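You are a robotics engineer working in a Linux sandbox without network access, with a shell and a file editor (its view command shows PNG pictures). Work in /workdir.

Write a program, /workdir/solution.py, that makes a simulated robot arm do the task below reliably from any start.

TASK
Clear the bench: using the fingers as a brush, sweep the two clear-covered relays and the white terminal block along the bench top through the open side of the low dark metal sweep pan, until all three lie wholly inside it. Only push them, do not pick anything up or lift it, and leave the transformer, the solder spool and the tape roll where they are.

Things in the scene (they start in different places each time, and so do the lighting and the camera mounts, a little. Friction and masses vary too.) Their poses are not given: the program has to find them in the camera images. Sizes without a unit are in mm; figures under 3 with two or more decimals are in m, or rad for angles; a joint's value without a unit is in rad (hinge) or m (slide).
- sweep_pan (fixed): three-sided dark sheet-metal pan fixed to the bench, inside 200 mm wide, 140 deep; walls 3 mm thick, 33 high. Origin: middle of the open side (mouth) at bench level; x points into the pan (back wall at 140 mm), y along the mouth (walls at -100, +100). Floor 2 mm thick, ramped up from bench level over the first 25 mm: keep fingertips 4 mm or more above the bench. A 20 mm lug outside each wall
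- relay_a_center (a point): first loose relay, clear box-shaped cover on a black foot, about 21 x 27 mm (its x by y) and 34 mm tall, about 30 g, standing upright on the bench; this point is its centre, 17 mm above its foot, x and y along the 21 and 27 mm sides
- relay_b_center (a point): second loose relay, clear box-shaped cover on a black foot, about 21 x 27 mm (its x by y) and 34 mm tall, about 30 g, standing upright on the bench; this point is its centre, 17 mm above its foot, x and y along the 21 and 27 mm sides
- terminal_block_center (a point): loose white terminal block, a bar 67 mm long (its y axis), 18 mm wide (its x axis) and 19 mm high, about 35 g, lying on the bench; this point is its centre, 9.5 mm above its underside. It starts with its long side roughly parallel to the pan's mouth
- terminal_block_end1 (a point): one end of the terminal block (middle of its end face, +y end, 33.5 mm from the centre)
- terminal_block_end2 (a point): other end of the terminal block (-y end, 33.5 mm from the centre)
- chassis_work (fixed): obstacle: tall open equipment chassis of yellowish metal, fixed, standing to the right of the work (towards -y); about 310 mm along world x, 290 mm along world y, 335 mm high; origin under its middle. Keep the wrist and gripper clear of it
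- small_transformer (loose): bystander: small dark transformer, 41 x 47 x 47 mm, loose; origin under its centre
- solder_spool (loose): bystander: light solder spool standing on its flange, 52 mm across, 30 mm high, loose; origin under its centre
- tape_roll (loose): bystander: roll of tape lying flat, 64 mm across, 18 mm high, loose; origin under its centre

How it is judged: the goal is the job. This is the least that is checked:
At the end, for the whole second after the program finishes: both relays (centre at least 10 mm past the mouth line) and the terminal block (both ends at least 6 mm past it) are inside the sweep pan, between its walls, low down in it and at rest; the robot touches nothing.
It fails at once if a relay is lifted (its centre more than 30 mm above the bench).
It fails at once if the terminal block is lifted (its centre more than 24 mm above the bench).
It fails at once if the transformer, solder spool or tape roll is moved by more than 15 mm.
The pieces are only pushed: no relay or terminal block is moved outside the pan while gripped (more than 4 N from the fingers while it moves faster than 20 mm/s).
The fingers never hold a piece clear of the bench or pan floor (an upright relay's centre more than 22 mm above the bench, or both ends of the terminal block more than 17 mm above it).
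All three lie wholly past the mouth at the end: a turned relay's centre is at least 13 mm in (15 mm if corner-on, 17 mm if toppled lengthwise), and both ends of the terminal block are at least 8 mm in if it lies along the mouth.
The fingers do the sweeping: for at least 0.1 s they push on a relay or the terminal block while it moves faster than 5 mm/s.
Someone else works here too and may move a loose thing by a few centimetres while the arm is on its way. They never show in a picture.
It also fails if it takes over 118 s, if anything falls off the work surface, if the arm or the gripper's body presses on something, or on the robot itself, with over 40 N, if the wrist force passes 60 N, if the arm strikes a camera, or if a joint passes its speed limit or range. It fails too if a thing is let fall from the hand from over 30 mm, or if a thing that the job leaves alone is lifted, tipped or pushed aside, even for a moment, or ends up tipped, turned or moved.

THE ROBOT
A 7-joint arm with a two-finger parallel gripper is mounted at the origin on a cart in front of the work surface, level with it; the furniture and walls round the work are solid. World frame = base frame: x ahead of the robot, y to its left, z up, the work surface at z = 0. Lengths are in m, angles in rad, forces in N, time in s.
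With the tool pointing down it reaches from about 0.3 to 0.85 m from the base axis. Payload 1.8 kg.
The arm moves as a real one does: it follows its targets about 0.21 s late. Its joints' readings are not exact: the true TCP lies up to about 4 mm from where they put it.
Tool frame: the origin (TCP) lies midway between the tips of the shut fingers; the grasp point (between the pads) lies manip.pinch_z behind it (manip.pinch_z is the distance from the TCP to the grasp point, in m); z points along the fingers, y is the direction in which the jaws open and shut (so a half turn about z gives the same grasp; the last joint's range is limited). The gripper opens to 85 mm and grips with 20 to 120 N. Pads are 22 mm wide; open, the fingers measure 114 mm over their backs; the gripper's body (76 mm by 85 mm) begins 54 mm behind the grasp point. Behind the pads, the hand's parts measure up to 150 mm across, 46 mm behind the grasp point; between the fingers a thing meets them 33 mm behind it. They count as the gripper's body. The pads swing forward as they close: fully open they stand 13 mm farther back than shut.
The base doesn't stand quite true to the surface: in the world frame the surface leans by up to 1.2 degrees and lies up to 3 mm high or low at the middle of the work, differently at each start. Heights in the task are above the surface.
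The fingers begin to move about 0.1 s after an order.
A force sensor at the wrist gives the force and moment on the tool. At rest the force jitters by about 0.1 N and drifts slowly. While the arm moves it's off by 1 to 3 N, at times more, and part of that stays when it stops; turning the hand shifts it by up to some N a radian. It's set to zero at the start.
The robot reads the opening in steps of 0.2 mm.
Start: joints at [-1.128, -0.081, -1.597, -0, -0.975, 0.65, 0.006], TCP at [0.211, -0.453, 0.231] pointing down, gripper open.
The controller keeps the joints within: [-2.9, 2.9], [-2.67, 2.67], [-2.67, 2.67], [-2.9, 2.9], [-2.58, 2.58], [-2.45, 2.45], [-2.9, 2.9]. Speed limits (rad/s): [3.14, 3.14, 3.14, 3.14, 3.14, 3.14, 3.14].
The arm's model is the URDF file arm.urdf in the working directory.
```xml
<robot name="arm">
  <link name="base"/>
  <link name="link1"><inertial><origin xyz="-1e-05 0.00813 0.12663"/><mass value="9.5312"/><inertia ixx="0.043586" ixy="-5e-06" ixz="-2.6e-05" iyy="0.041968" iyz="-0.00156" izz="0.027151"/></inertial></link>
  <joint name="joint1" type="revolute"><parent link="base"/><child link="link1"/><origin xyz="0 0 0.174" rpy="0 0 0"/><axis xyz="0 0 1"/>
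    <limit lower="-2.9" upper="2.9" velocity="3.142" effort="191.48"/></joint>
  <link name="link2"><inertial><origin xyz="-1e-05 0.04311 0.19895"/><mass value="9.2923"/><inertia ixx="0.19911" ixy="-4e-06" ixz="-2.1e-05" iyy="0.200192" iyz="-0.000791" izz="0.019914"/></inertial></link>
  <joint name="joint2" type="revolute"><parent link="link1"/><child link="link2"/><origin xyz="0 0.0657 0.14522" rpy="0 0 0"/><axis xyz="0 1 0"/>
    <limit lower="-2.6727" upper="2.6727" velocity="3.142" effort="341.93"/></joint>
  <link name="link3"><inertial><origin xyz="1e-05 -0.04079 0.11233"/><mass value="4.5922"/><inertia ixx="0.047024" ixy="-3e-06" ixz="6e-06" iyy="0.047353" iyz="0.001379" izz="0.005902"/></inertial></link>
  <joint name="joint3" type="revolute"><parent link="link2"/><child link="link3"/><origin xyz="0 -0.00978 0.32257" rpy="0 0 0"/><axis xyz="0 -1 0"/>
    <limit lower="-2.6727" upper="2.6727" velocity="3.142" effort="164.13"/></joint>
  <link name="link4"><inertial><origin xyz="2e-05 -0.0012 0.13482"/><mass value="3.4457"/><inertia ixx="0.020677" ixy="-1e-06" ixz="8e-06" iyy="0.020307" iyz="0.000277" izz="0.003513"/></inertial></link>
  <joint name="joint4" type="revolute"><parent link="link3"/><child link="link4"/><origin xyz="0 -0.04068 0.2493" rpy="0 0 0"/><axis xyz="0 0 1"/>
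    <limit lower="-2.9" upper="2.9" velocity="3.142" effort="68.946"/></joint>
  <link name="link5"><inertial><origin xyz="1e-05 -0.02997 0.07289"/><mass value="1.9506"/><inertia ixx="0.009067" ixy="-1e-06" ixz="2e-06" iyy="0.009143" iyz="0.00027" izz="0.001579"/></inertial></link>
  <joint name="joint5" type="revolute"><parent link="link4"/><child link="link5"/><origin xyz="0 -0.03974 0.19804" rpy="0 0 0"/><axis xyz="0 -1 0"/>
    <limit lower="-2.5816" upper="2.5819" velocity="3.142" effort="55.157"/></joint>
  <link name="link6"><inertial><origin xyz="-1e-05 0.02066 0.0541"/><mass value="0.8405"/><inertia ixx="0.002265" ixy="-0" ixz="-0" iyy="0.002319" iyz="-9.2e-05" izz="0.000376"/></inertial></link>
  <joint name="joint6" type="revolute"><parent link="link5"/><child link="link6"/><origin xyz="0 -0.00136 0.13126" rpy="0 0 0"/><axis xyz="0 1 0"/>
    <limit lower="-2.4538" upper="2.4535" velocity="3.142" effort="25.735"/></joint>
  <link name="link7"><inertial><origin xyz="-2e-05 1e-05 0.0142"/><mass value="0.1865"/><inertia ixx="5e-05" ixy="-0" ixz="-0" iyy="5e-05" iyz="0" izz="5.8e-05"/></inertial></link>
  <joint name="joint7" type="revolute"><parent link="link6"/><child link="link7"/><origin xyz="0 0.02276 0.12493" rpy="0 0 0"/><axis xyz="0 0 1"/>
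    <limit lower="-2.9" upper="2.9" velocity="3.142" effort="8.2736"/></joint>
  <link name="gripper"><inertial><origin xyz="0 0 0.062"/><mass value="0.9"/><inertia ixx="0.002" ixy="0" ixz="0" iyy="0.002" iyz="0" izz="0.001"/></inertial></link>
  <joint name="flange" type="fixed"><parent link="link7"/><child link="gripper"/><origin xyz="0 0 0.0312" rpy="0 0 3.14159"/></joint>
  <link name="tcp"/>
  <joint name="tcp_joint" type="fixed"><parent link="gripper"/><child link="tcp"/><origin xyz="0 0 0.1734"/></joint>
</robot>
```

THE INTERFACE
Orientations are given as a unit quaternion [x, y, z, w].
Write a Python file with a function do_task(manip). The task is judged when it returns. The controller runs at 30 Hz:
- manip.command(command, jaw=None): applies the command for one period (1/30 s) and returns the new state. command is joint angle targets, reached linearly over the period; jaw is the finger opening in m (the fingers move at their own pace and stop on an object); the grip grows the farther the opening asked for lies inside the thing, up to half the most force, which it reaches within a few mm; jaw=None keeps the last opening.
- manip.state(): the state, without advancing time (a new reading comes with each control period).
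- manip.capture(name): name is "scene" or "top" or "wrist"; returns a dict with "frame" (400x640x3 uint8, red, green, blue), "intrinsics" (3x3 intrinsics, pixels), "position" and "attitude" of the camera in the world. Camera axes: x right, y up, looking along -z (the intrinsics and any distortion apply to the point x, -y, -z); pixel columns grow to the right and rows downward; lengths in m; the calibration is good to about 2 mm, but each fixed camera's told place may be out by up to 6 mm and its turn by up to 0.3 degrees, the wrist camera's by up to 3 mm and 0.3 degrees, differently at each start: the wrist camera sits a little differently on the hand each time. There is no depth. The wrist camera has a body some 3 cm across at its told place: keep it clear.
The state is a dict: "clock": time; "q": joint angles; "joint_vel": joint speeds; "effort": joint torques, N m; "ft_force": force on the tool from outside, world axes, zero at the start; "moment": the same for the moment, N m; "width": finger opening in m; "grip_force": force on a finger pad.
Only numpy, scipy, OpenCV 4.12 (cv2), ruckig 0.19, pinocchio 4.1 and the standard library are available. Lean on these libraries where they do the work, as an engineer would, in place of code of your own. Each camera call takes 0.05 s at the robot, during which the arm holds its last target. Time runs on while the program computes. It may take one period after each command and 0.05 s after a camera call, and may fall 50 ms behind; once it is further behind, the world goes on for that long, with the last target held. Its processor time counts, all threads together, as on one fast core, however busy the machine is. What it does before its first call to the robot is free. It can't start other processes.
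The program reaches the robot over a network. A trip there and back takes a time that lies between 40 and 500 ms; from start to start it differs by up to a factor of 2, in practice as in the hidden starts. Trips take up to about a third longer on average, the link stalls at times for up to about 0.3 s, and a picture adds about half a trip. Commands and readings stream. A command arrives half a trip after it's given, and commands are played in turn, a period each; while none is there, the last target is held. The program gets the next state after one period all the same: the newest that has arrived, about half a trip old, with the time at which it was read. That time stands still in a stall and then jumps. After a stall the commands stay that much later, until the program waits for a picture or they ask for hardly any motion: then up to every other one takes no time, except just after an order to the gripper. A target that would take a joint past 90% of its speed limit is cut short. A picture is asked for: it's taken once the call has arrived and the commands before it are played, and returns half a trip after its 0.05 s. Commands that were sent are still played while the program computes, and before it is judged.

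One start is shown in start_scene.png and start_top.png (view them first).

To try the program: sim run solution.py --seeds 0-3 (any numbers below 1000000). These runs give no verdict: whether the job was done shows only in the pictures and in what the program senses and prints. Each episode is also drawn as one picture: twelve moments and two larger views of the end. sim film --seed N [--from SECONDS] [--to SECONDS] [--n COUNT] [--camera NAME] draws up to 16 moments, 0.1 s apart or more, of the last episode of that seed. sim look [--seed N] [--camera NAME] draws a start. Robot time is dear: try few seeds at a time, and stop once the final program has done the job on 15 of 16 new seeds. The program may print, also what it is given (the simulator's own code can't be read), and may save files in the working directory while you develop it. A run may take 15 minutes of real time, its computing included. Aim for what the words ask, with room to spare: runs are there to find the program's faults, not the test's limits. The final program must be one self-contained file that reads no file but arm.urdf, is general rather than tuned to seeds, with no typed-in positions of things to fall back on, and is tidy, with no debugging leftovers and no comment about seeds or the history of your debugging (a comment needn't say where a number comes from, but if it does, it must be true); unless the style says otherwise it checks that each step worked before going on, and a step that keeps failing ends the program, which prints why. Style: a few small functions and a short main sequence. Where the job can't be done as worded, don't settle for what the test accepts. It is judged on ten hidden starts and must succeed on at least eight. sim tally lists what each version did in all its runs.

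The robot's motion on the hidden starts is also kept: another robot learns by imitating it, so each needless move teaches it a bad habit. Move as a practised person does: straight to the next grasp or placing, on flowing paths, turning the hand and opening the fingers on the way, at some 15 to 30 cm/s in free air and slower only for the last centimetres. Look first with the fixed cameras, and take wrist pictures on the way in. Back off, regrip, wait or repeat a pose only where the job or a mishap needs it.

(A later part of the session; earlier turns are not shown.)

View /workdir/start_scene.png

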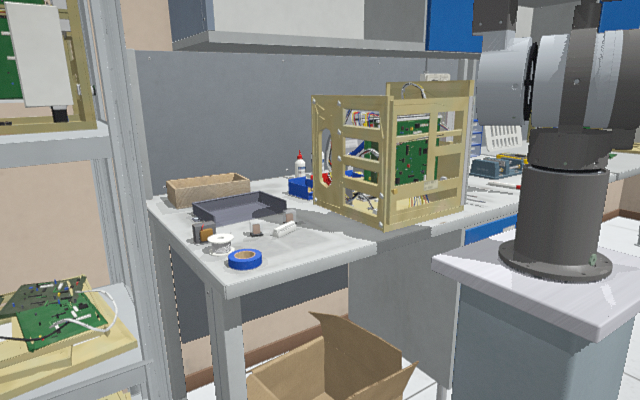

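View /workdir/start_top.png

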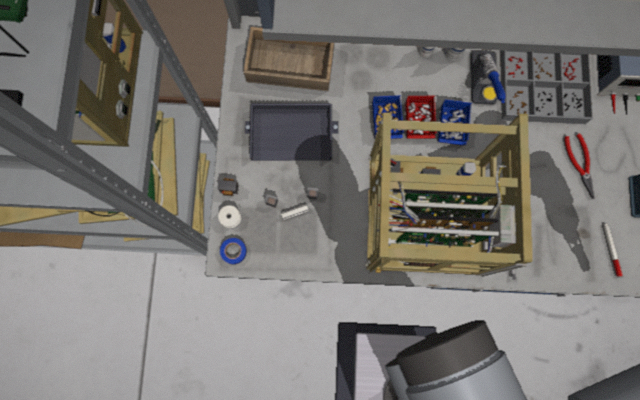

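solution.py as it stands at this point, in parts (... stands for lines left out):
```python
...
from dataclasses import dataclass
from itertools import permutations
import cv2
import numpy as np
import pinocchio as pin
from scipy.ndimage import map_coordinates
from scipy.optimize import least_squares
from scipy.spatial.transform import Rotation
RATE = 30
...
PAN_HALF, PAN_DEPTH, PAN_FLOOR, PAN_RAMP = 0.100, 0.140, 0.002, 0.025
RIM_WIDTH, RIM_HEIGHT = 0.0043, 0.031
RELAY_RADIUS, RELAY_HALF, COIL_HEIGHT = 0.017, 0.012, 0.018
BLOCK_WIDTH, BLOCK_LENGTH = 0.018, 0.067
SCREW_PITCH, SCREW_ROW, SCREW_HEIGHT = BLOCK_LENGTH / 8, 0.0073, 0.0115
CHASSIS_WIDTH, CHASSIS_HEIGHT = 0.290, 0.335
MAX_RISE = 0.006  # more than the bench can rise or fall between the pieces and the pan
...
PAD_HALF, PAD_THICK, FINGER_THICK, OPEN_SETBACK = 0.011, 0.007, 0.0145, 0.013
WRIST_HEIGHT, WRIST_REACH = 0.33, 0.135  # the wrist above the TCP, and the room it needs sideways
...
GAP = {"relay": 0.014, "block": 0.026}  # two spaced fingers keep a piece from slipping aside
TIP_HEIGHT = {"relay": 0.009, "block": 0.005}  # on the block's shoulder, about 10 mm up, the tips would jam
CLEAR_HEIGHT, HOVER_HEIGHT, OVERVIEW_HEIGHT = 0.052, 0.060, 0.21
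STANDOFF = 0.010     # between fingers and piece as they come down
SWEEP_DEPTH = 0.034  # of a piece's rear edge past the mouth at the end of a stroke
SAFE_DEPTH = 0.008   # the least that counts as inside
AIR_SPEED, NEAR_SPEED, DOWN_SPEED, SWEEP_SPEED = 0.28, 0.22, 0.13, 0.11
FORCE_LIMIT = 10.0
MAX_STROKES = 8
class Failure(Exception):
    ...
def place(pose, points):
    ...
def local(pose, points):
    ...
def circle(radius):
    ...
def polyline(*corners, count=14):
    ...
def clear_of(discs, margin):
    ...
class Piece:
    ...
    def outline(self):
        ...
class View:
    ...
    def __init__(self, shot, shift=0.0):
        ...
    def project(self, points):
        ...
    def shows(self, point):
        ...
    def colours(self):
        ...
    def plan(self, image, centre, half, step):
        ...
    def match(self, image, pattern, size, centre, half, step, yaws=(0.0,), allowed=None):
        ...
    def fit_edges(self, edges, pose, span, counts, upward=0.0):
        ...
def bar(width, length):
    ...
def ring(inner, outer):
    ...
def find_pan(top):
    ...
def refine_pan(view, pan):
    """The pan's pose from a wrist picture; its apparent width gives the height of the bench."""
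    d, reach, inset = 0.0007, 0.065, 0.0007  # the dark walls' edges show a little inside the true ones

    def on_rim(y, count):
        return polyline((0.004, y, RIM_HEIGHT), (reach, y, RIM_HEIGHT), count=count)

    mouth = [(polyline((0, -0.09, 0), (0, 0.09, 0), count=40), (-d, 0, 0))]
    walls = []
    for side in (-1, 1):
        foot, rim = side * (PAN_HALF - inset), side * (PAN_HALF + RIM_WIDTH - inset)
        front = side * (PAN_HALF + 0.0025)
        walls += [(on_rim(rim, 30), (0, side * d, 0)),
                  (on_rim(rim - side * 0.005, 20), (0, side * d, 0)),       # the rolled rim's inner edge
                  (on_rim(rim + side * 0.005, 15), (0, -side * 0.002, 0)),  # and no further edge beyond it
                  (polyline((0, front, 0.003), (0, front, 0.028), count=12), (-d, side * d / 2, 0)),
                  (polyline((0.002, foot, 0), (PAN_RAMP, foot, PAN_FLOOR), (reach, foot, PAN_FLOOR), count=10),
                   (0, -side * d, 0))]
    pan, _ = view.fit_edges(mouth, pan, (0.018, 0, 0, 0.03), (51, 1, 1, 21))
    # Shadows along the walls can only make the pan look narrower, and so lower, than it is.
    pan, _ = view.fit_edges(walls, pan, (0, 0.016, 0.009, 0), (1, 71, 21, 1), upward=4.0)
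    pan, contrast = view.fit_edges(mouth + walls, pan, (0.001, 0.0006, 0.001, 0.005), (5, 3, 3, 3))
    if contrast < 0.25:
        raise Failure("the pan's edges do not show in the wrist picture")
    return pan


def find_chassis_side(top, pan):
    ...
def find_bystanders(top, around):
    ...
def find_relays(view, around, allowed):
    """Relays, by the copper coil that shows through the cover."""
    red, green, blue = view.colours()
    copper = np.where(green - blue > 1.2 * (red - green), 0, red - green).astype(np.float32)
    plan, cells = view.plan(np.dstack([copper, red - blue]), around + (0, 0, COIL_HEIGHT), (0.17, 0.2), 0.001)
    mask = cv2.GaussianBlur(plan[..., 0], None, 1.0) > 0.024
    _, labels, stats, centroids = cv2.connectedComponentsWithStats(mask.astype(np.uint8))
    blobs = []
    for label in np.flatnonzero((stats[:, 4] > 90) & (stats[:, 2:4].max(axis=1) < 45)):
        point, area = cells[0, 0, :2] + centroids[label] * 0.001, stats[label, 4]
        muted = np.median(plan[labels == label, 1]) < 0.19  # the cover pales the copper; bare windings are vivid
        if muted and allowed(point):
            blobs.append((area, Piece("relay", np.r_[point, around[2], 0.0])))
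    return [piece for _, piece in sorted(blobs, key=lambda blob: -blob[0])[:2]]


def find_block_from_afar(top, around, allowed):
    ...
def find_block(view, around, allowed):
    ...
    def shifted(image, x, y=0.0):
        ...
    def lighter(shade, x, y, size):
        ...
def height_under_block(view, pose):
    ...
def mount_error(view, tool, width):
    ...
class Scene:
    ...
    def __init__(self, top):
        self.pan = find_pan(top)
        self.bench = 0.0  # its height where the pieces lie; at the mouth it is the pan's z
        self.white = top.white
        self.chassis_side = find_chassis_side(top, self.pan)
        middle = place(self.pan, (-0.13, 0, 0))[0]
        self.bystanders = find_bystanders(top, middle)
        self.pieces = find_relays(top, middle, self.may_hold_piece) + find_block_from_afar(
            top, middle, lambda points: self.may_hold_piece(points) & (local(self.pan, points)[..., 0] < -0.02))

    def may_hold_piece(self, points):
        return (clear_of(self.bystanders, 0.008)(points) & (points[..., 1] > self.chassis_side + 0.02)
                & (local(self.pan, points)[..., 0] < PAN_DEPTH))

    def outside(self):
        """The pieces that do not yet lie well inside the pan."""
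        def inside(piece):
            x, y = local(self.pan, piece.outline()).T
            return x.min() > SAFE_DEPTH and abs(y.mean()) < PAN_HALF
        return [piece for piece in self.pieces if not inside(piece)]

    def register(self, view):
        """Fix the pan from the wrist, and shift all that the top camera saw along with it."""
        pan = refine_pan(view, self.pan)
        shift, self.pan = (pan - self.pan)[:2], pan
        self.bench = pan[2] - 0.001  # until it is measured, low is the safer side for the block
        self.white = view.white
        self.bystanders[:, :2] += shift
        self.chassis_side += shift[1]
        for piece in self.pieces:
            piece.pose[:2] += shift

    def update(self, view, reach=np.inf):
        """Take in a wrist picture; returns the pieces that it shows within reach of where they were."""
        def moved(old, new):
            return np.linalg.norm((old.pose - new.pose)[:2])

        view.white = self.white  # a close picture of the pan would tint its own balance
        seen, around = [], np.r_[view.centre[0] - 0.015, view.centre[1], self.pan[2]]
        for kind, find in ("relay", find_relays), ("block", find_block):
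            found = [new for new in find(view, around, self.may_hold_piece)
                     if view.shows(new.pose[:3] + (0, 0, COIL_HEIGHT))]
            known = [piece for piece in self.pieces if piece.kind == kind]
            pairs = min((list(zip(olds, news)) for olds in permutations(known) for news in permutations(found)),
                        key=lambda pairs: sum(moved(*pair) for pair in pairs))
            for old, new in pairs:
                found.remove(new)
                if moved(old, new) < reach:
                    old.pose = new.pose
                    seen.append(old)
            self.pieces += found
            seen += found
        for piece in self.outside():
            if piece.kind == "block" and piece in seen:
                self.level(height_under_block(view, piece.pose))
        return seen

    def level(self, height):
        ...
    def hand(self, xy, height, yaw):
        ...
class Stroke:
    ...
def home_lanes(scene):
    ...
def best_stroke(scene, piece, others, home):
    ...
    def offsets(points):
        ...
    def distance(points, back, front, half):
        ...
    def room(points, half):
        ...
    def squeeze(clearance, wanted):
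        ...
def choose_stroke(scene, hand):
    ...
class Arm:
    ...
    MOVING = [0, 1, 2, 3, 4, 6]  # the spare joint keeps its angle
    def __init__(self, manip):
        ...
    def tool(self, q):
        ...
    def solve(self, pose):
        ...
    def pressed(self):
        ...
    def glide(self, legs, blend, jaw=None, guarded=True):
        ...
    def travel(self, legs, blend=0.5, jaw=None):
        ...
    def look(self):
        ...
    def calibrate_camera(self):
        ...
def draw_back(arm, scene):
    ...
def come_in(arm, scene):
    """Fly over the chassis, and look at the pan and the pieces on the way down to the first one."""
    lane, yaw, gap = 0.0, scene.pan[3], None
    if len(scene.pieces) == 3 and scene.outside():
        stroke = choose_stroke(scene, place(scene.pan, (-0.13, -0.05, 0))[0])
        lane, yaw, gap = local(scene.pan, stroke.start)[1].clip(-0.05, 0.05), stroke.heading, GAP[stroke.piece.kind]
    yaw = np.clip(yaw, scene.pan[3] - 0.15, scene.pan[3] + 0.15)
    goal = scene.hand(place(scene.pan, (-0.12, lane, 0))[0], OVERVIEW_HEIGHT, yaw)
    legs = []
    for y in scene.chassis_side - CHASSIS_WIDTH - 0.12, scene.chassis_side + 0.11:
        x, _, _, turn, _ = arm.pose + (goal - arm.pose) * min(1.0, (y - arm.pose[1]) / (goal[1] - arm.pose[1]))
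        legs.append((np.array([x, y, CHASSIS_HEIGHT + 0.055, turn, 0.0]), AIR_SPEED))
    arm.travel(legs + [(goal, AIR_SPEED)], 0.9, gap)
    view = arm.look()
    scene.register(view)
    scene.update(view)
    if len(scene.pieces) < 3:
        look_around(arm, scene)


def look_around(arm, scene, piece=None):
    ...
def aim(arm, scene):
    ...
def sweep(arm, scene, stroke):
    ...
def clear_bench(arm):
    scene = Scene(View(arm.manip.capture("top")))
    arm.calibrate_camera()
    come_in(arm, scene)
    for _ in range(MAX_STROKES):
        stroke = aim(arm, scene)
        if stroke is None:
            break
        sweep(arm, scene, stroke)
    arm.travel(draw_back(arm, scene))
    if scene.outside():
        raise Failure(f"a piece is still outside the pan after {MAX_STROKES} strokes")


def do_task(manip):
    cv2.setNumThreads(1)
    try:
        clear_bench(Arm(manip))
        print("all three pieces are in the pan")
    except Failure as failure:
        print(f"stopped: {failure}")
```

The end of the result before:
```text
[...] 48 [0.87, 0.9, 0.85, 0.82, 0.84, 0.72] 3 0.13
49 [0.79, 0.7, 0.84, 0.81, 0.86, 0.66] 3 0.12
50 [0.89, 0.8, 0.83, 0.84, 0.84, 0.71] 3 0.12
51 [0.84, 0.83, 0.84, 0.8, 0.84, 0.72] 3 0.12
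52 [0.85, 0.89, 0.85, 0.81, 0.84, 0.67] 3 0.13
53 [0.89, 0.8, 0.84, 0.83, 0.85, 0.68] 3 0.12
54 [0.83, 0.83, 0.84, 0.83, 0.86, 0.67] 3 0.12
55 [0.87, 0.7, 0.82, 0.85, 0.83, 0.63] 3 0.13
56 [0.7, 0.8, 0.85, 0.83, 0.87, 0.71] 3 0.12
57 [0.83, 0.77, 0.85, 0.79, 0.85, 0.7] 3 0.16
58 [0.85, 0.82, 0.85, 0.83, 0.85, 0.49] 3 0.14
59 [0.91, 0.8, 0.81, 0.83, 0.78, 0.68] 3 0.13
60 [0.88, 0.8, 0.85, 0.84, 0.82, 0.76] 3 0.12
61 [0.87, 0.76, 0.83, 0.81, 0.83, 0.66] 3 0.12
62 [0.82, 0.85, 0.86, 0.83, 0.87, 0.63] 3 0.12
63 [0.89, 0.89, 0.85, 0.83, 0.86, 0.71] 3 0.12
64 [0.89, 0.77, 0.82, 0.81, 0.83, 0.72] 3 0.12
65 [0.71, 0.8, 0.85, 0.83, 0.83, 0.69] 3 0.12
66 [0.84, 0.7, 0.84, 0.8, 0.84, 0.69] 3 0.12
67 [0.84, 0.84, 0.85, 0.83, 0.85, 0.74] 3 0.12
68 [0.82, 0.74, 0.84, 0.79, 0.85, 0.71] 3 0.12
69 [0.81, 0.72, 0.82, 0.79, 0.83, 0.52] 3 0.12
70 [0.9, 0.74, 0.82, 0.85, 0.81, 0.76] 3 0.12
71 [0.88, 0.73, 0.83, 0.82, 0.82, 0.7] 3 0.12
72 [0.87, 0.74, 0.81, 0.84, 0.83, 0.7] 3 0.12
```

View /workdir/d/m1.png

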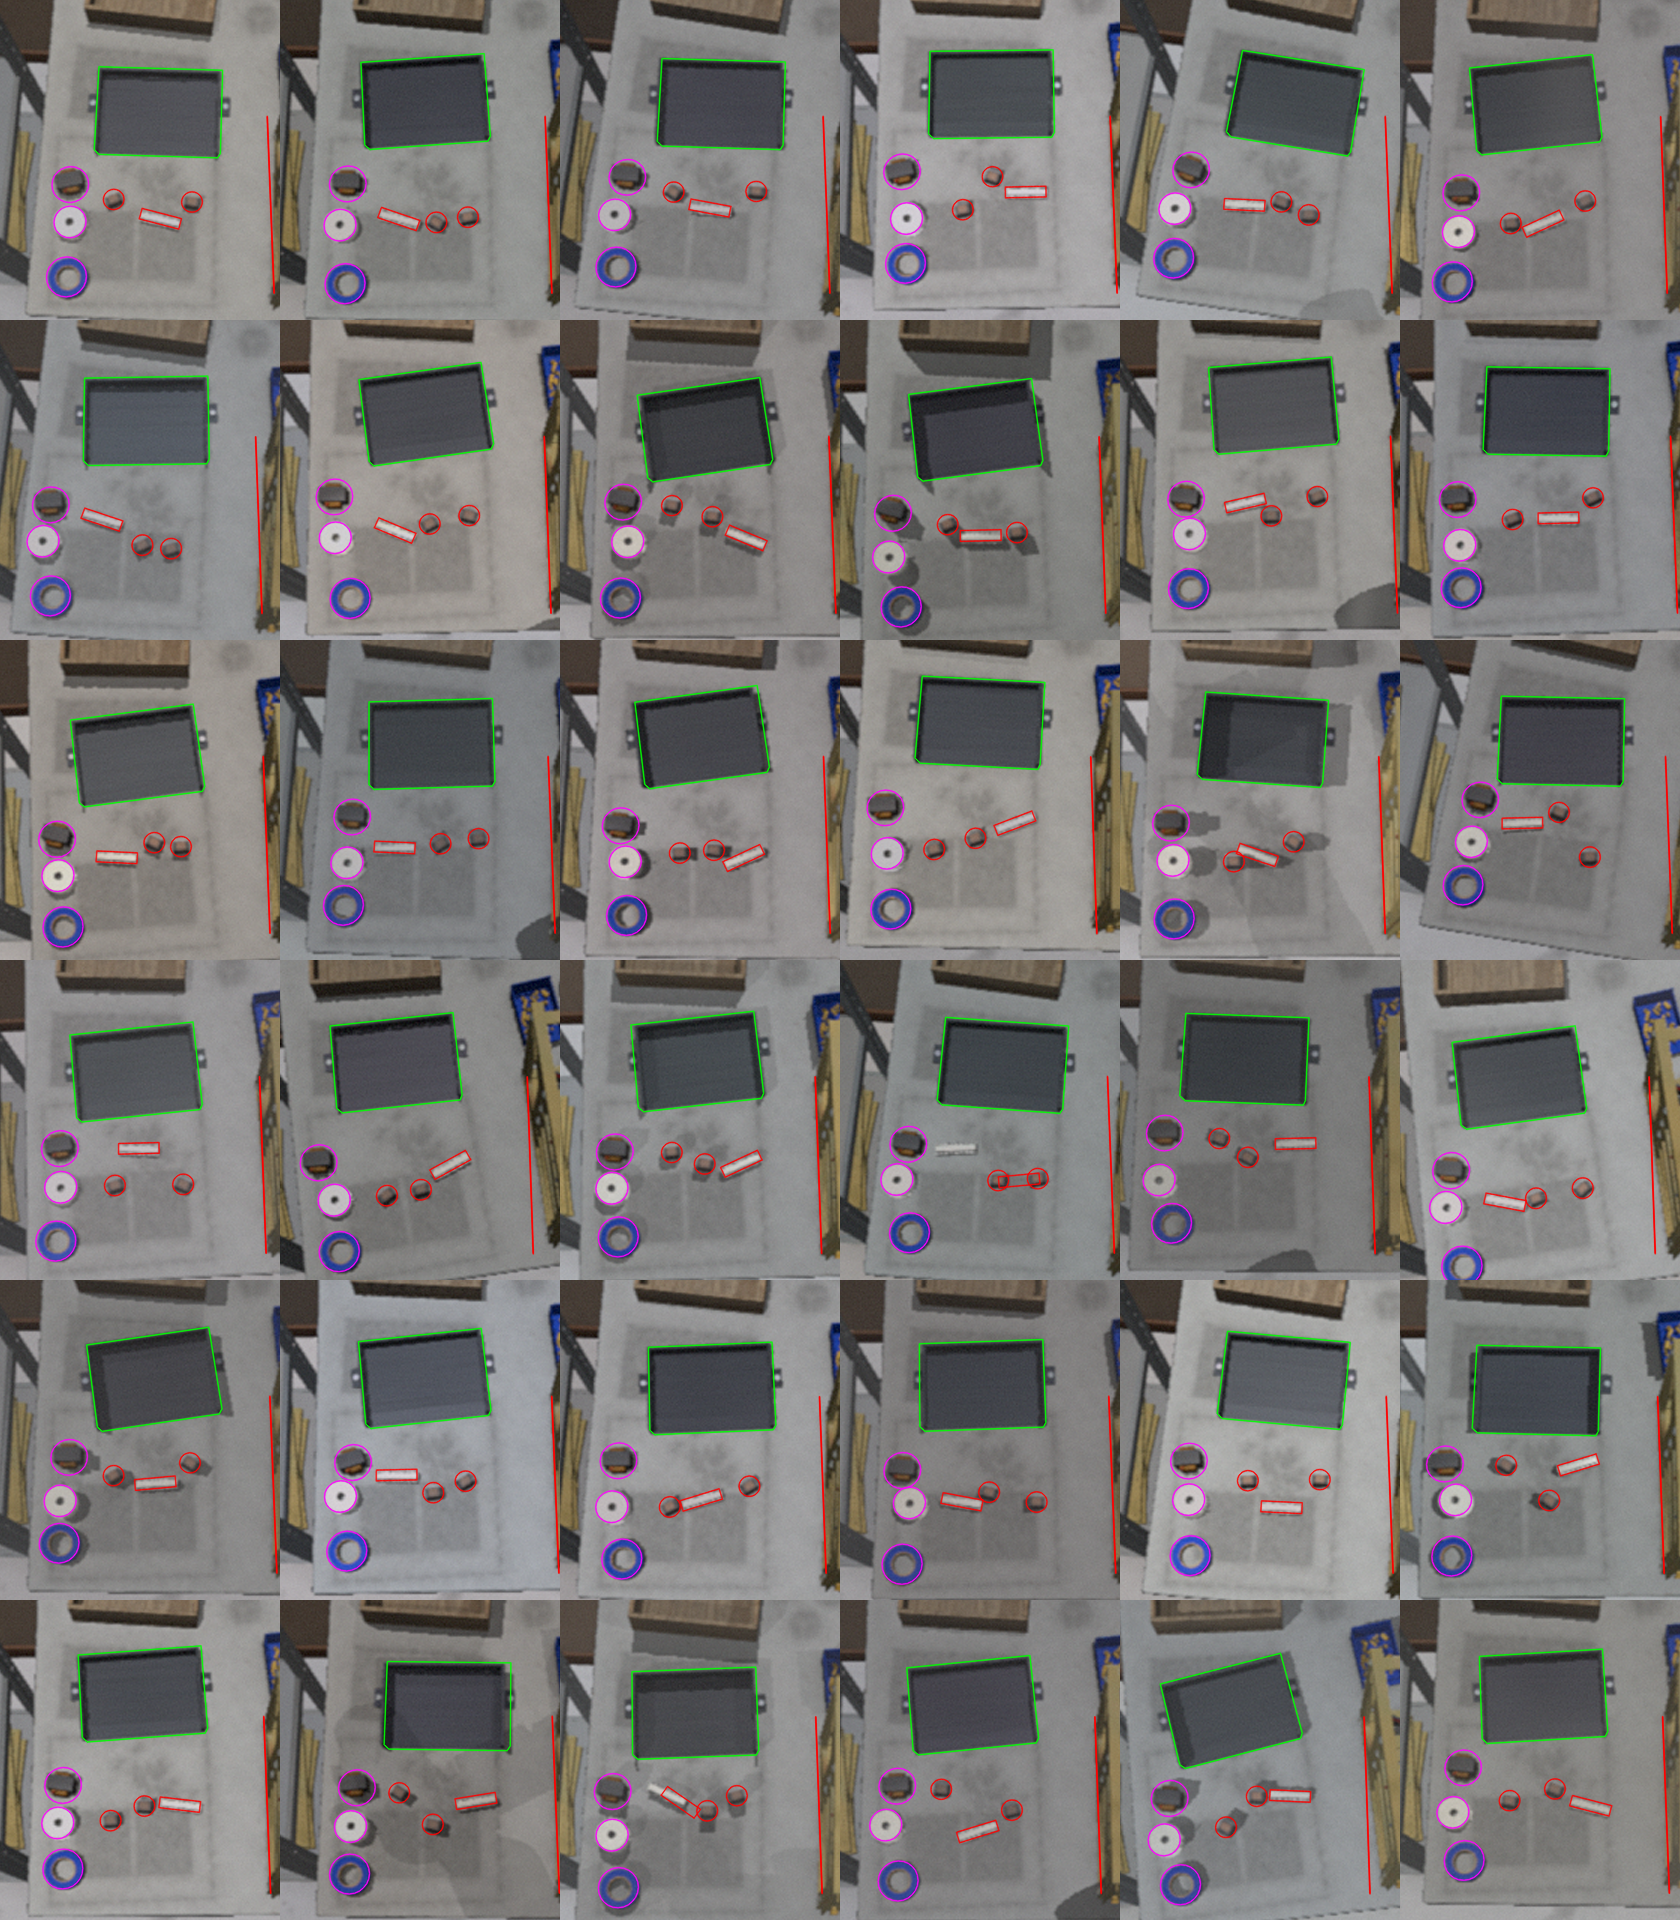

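```bash
cd /workdir; python3 - <<'E'
s=open('solution.py').read()
def rep(a,b):
    global s
    assert a in s,a
    s=s.replace(a,b)
def cut(a,b,new):
    global s
    i=s.index(a);j=s.index(b,i);s=s[:i]+new+s[j:]
rep("1]) < 0.19  #","1]) < 0.15  #")
rep("(0, 0.016, 0.009, 0), (1, 71, 21, 1)","(0, 0.020, 0.009, 0), (1, 85, 21, 1)")
cut("        self.pieces = find_relays(top","    def may_hold_piece",'''        self.pieces = find_relays(top, middle, self.may_hold_piece)
        off_relays = clear_of([(*relay.pose[:2], RELAY_RADIUS) for relay in self.pieces], 0.015)
        self.pieces += find_block_from_afar(top, middle, lambda points: (
            self.may_hold_piece(points) & off_relays(points) & (local(self.pan, points)[..., 0] < -0.02)))

''')
cut("    def register(self","    def update(",'''    def register(self, view):
        """Fix the pan and pieces from the wrist; the rest moves by the shift that most of them share."""
        surveyed = {piece: piece.pose for piece in self.pieces}
        surveyed_pan, self.pan = self.pan, refine_pan(view, self.pan)
        self.bench = self.pan[2] - 0.001  # until it is measured, low is the safer side for the block
        self.white = view.white
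        seen = self.update(view)
        shifts = [piece.pose - pose for piece, pose in surveyed.items() if piece in seen]
        shift = np.median(shifts + [self.pan - surveyed_pan], axis=0)[:2]
        self.bystanders[:, :2] += shift
        self.chassis_side += shift[1]
        for piece in set(surveyed) - set(seen):
            piece.pose[:2] += shift

''')
rep('''    view = arm.look()
    scene.register(view)
    scene.update(view)
''','''    scene.register(arm.look())
''')
rep('''        raise Failure(f"a piece is still outside the pan after {MAX_STROKES} strokes")
''','''        raise Failure(f"a piece is still outside the pan after {MAX_STROKES} strokes")
    depths = (f"{piece.kind} {1000 * local(scene.pan, piece.pose)[0]:.0f} mm" for piece in scene.pieces)
    print("all three are in the pan; centres past the mouth:", ", ".join(depths))
''')
rep('''        print("all three pieces are in the pan")\n''','')
open('solution.py','w').write(s)
E
python3 t.py top | awk '{print $(NF-1)}' | sort | uniq -c
cat solution.py wrap.txt > dev.py; sim run dev.py --seeds 31,52,57,65,68,70 2>&1 | grep -v drawn
```

```text
     72 3
seed 31: ran (25.17 s, 0.94 s of it while the program computed)
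  peaks (forces smoothed over 0.04 s; joint_speed as a share of its limit): {'wrist_N': 1.43, 'joint_speed': 0.25}; upsets: ['relay_a was moved 18 mm at 6.4 s']
  printed:
    t=6.4 r*[-83   3] r*[-100   60] b*[-107  -61]z5.1 a-22
    pan [0.5702 0.3298 0.0061 0.0295] shift [-10.5  -4.5   6.1   1.5] side 0.138
    t=8.6 r*[-82   2] r*[-99  76] b*[-107  -62]z2.6 a-22
      sweep block to [ 47. -45.] head 8 cost 0.06 from hand [-0. -2.] lean 2.2 mount [ 0.5 -1.3  1.7]
    t=12.0 r [-82   2] r [-99  76] b*[ 41 -42]z2.6 a6
    t=14.1 r*[-82   4] r*[-98  78] b [ 41 -42]z2.6 a6
      sweep relay to [47. 15.] head 6 cost 0.04 from hand [-0.  2.] lean 0.0 mount [ 0.5 -1.3  1.7]
    t=17.2 r*[42 10] r [-98  78] b*[ 46 -41]z2.6 a6
    t=19.4 r [42 10] r*[-100   80] b [ 46 -41]z2.6 a6
      sweep relay to [49. 55.] head -8 cost 0.15 from hand [-2.  1.] lean 0.0 mount [ 0.5 -1.3  1.7]
    t=22.5 r*[48 10] r*[43 60] b*[ 47 -59]z2.6 a2
    all three are in the pan; centres past the mouth: relay 48 mm, relay 43 mm, block 47 mm
    log 1495
seed 52: ran (25.67 s, 0.87 s of it while the program computed)
  peaks (forces smoothed over 0.04 s; joint_speed as a share of its limit): {'wrist_N': 1.56, 'joint_speed': 0.26}
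  printed:
    t=6.6 r*[-139   30] r*[-100  -65] b*[-127   -7]z-0.8 a-19
    pan [ 5.596e-01  3.444e-01  2.000e-04 -8.060e-02] shift [-1.3  9.4  0.2 -6.8] side 0.141
    t=8.7 r*[-138   29] r*[-99 -66] b*[-127   -8]z1.7 a-15
      sweep relay to [ 47. -60.] head -2 cost 0.03 from hand [ 1. -0.] lean 0.0 mount [ 4.   1.3 -0.5]
    t=11.8 r [-138   29] r*[ 41 -58] b [-127   -8]z1.7 a-15
    t=14.0 r*[-139   30] r [ 41 -58] b*[-126   -9]z1.4 a-15
      sweep block to [46.  5.] head 0 cost 0.63 from hand [ 0. -1.] lean 0.0 mount [ 4.   1.3 -0.5]
    t=17.3 r [-139   30] r*[ 46 -57] b*[39  9]z1.4 a5
    t=19.6 r*[-137   32] r [ 46 -57] b [39  9]z1.4 a5
      sweep relay to [49. 65.] head 5 cost 0.26 from hand [2. 2.] lean 0.0 mount [ 4.   1.3 -0.5]
    t=23.1 r*[43 65] r [ 46 -57] b [39  9]z1.4 a5
    all three are in the pan; centres past the mouth: relay 43 mm, relay 46 mm, block 39 mm
    log 2028
seed 57: ran (27.71 s, 0.91 s of it while the program computed)
  peaks (forces smoothed over 0.04 s; joint_speed as a share of its limit): {'wrist_N': 1.47, 'joint_speed': 0.25}
  printed:
    t=7.1 r*[-125  -10] r*[-118  -73] b*[-78  65]z2.6 a8
    pan [ 0.5626  0.3416  0.0036 -0.0022] shift [-4.6  3.7  3.6 -2.2] side 0.141
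    t=9.4 r*[-125  -11] r*[-118  -74] b*[-79  80]z3.5 a8
      sweep relay to [ 48. -55.] head 6 cost 0.09 from hand [ 0. -1.] lean 2.0 mount [0.6 1.  3.3]
    t=13.1 r [-125  -11] r*[ 43 -57] b [-79  80]z3.5 a8
    t=15.6 r*[-125  -10] r [ 43 -57] b*[-77  65]z3.6 a8
      sweep relay to [ 47. -15.] head -2 cost 0.01 from hand [-0.  1.] lean 0.0 mount [0.6 1.  3.3]
    t=19.2 r*[ 40 -14] r*[ 48 -56] b [-77  65]z3.6 a8
    t=21.6 r [ 40 -14] r [ 48 -56] b*[-77  65]z3.6 a8
      sweep block to [50. 40.] head -11 cost 0.64 from hand [-0.  1.] lean 0.0 mount [0.6 1.  3.3]
    t=24.9 r*[ 46 -14] r*[ 48 -56] b*[44 40]z3.6 a-12
    all three are in the pan; centres past the mouth: relay 46 mm, relay 48 mm, block 44 mm
    log 1678
seed 65: ran (23.52 s, 1.0 s of it while the program computed)
  peaks (forces smoothed over 0.04 s; joint_speed as a share of its limit): {'wrist_N': 1.56, 'joint_speed': 0.27}; upsets: ['relay_a was moved 23 mm at 7.6 s']
  printed:
    t=6.2 r*[-56  52] r*[-114  -21] b*[-54 -65]z-0.1 a17
    pan [ 0.5414  0.3425  0.0009 -0.0255] shift [-1.5 -3.2  0.9 -1.5] side 0.14
    t=8.3 r*[-43  68] r*[-115  -21] b*[-54 -65]z1.1 a17
      sweep relay to [50. 15.] head 11 cost 0.11 from hand [-1.  0.] lean 0.0 mount [2.9 2.3 2.4]
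    t=11.5 r [-43  68] r*[44 16] b [-54 -65]z1.1 a17
    t=13.4 r*[-42  70] r*[47 17] b*[-54 -64]z0.6 a17
      sweep relay to [49. 55.] head -11 cost 0.37 from hand [1. 4.] lean 0.0 mount [2.9 2.3 2.4]
    t=16.0 r*[44 59] r*[49 17] b [-54 -64]z0.6 a17
    t=18.3 r [44 59] r [49 17] b*[-54 -65]z1.2 a17
      sweep block to [ 51. -40.] head 12 cost 0.35 from hand [ 1. -1.] lean 0.2 mount [2.9 2.3 2.4]
    t=20.9 r*[51 58] r*[50 17] b*[ 47 -42]z1.2 a13
    all three are in the pan; centres past the mouth: relay 51 mm, relay 50 mm, block 47 mm
    log 2111
seed 68: ran (26.47 s, 1.04 s of it while the program computed)
  peaks (forces smoothed over 0.04 s; joint_speed as a share of its limit): {'wrist_N': 1.45, 'joint_speed': 0.25}; upsets: ['relay_a was moved 26 mm at 6.4 s']
  printed:
    t=6.8 r*[-107    7] r*[-73 -66] b*[-67  49]z3.5 a-28
    pan [0.556  0.3519 0.0045 0.0716] shift [-12.   -2.4   4.5  -2.3] side 0.151
    t=9.3 r*[-106    6] r*[-73 -66] b*[-67  50]z4.2 a-28
      sweep relay to [ 47. -60.] head 7 cost 0.03 from hand [1. 0.] lean 1.6 mount [1.8 1.  2.1]
    t=12.4 r [-106    6] r*[ 42 -60] b [-67  50]z4.2 a-28
    t=14.8 r*[-107    7] r [ 42 -60] b*[-67  49]z4.1 a-28
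      sweep relay to [ 49. -20.] head -6 cost 0.59 from hand [-1.  1.] lean 0.0 mount [1.8 1.  2.1]
    t=18.3 r*[ 43 -18] r*[ 47 -60] b [-67  49]z4.1 a-28
    t=20.6 r [ 43 -18] r [ 47 -60] b*[-51  49]z4.3 a24
      sweep block to [44. 45.] head 2 cost 0.03 from hand [16.  1.] lean 0.0 mount [1.8 1.  2.1]
    t=23.7 r*[ 49 -19] r*[ 46 -60] b*[38 42]z4.3 a-4
    all three are in the pan; centres past the mouth: relay 49 mm, relay 46 mm, block 38 mm
    log 1903
seed 70: ran (26.25 s, 0.96 s of it while the program computed)
  peaks (forces smoothed over 0.04 s; joint_speed as a share of its limit): {'wrist_N': 1.58, 'joint_speed': 0.26}; upsets: ['relay_a was moved 34 mm at 8.0 s']
  printed:
    t=6.8 r*[-81  -7] r*[-117   53] b*[-93 -60]z2.6 a-16
    pan [0.5523 0.3485 0.0036 0.1444] shift [-2.8 -3.   3.6  0.8] side 0.138
    t=9.0 r*[-80  -8] r*[-148   59] b*[-91 -60]z0.3 a-16
      sweep block to [ 47. -45.] head 15 cost 0.32 from hand [2. 0.] lean 1.3 mount [2.4 3.4 2. ]
    t=12.2 r [-80  -8] r [-148   59] b*[ 43 -44]z0.3 a8
    t=14.4 r*[-80  -6] r [-148   59] b [ 43 -44]z0.3 a8
      sweep relay to [49. 15.] head 18 cost 0.08 from hand [-0.  2.] lean 0.0 mount [2.4 3.4 2. ]
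    t=17.4 r*[43 20] r [-148   59] b*[ 47 -43]z0.3 a8
    t=19.9 r [43 20] r*[-151   62] b [ 47 -43]z0.3 a8
      sweep relay to [46. 60.] head 8 cost 0.21 from hand [-3.  3.] lean 0.0 mount [2.4 3.4 2. ]
    t=23.6 r*[48 20] r*[40 62] b*[ 44 -18]z0.3 a8
    all three are in the pan; centres past the mouth: relay 48 mm, relay 40 mm, block 44 mm
    log 1633
6 run
```

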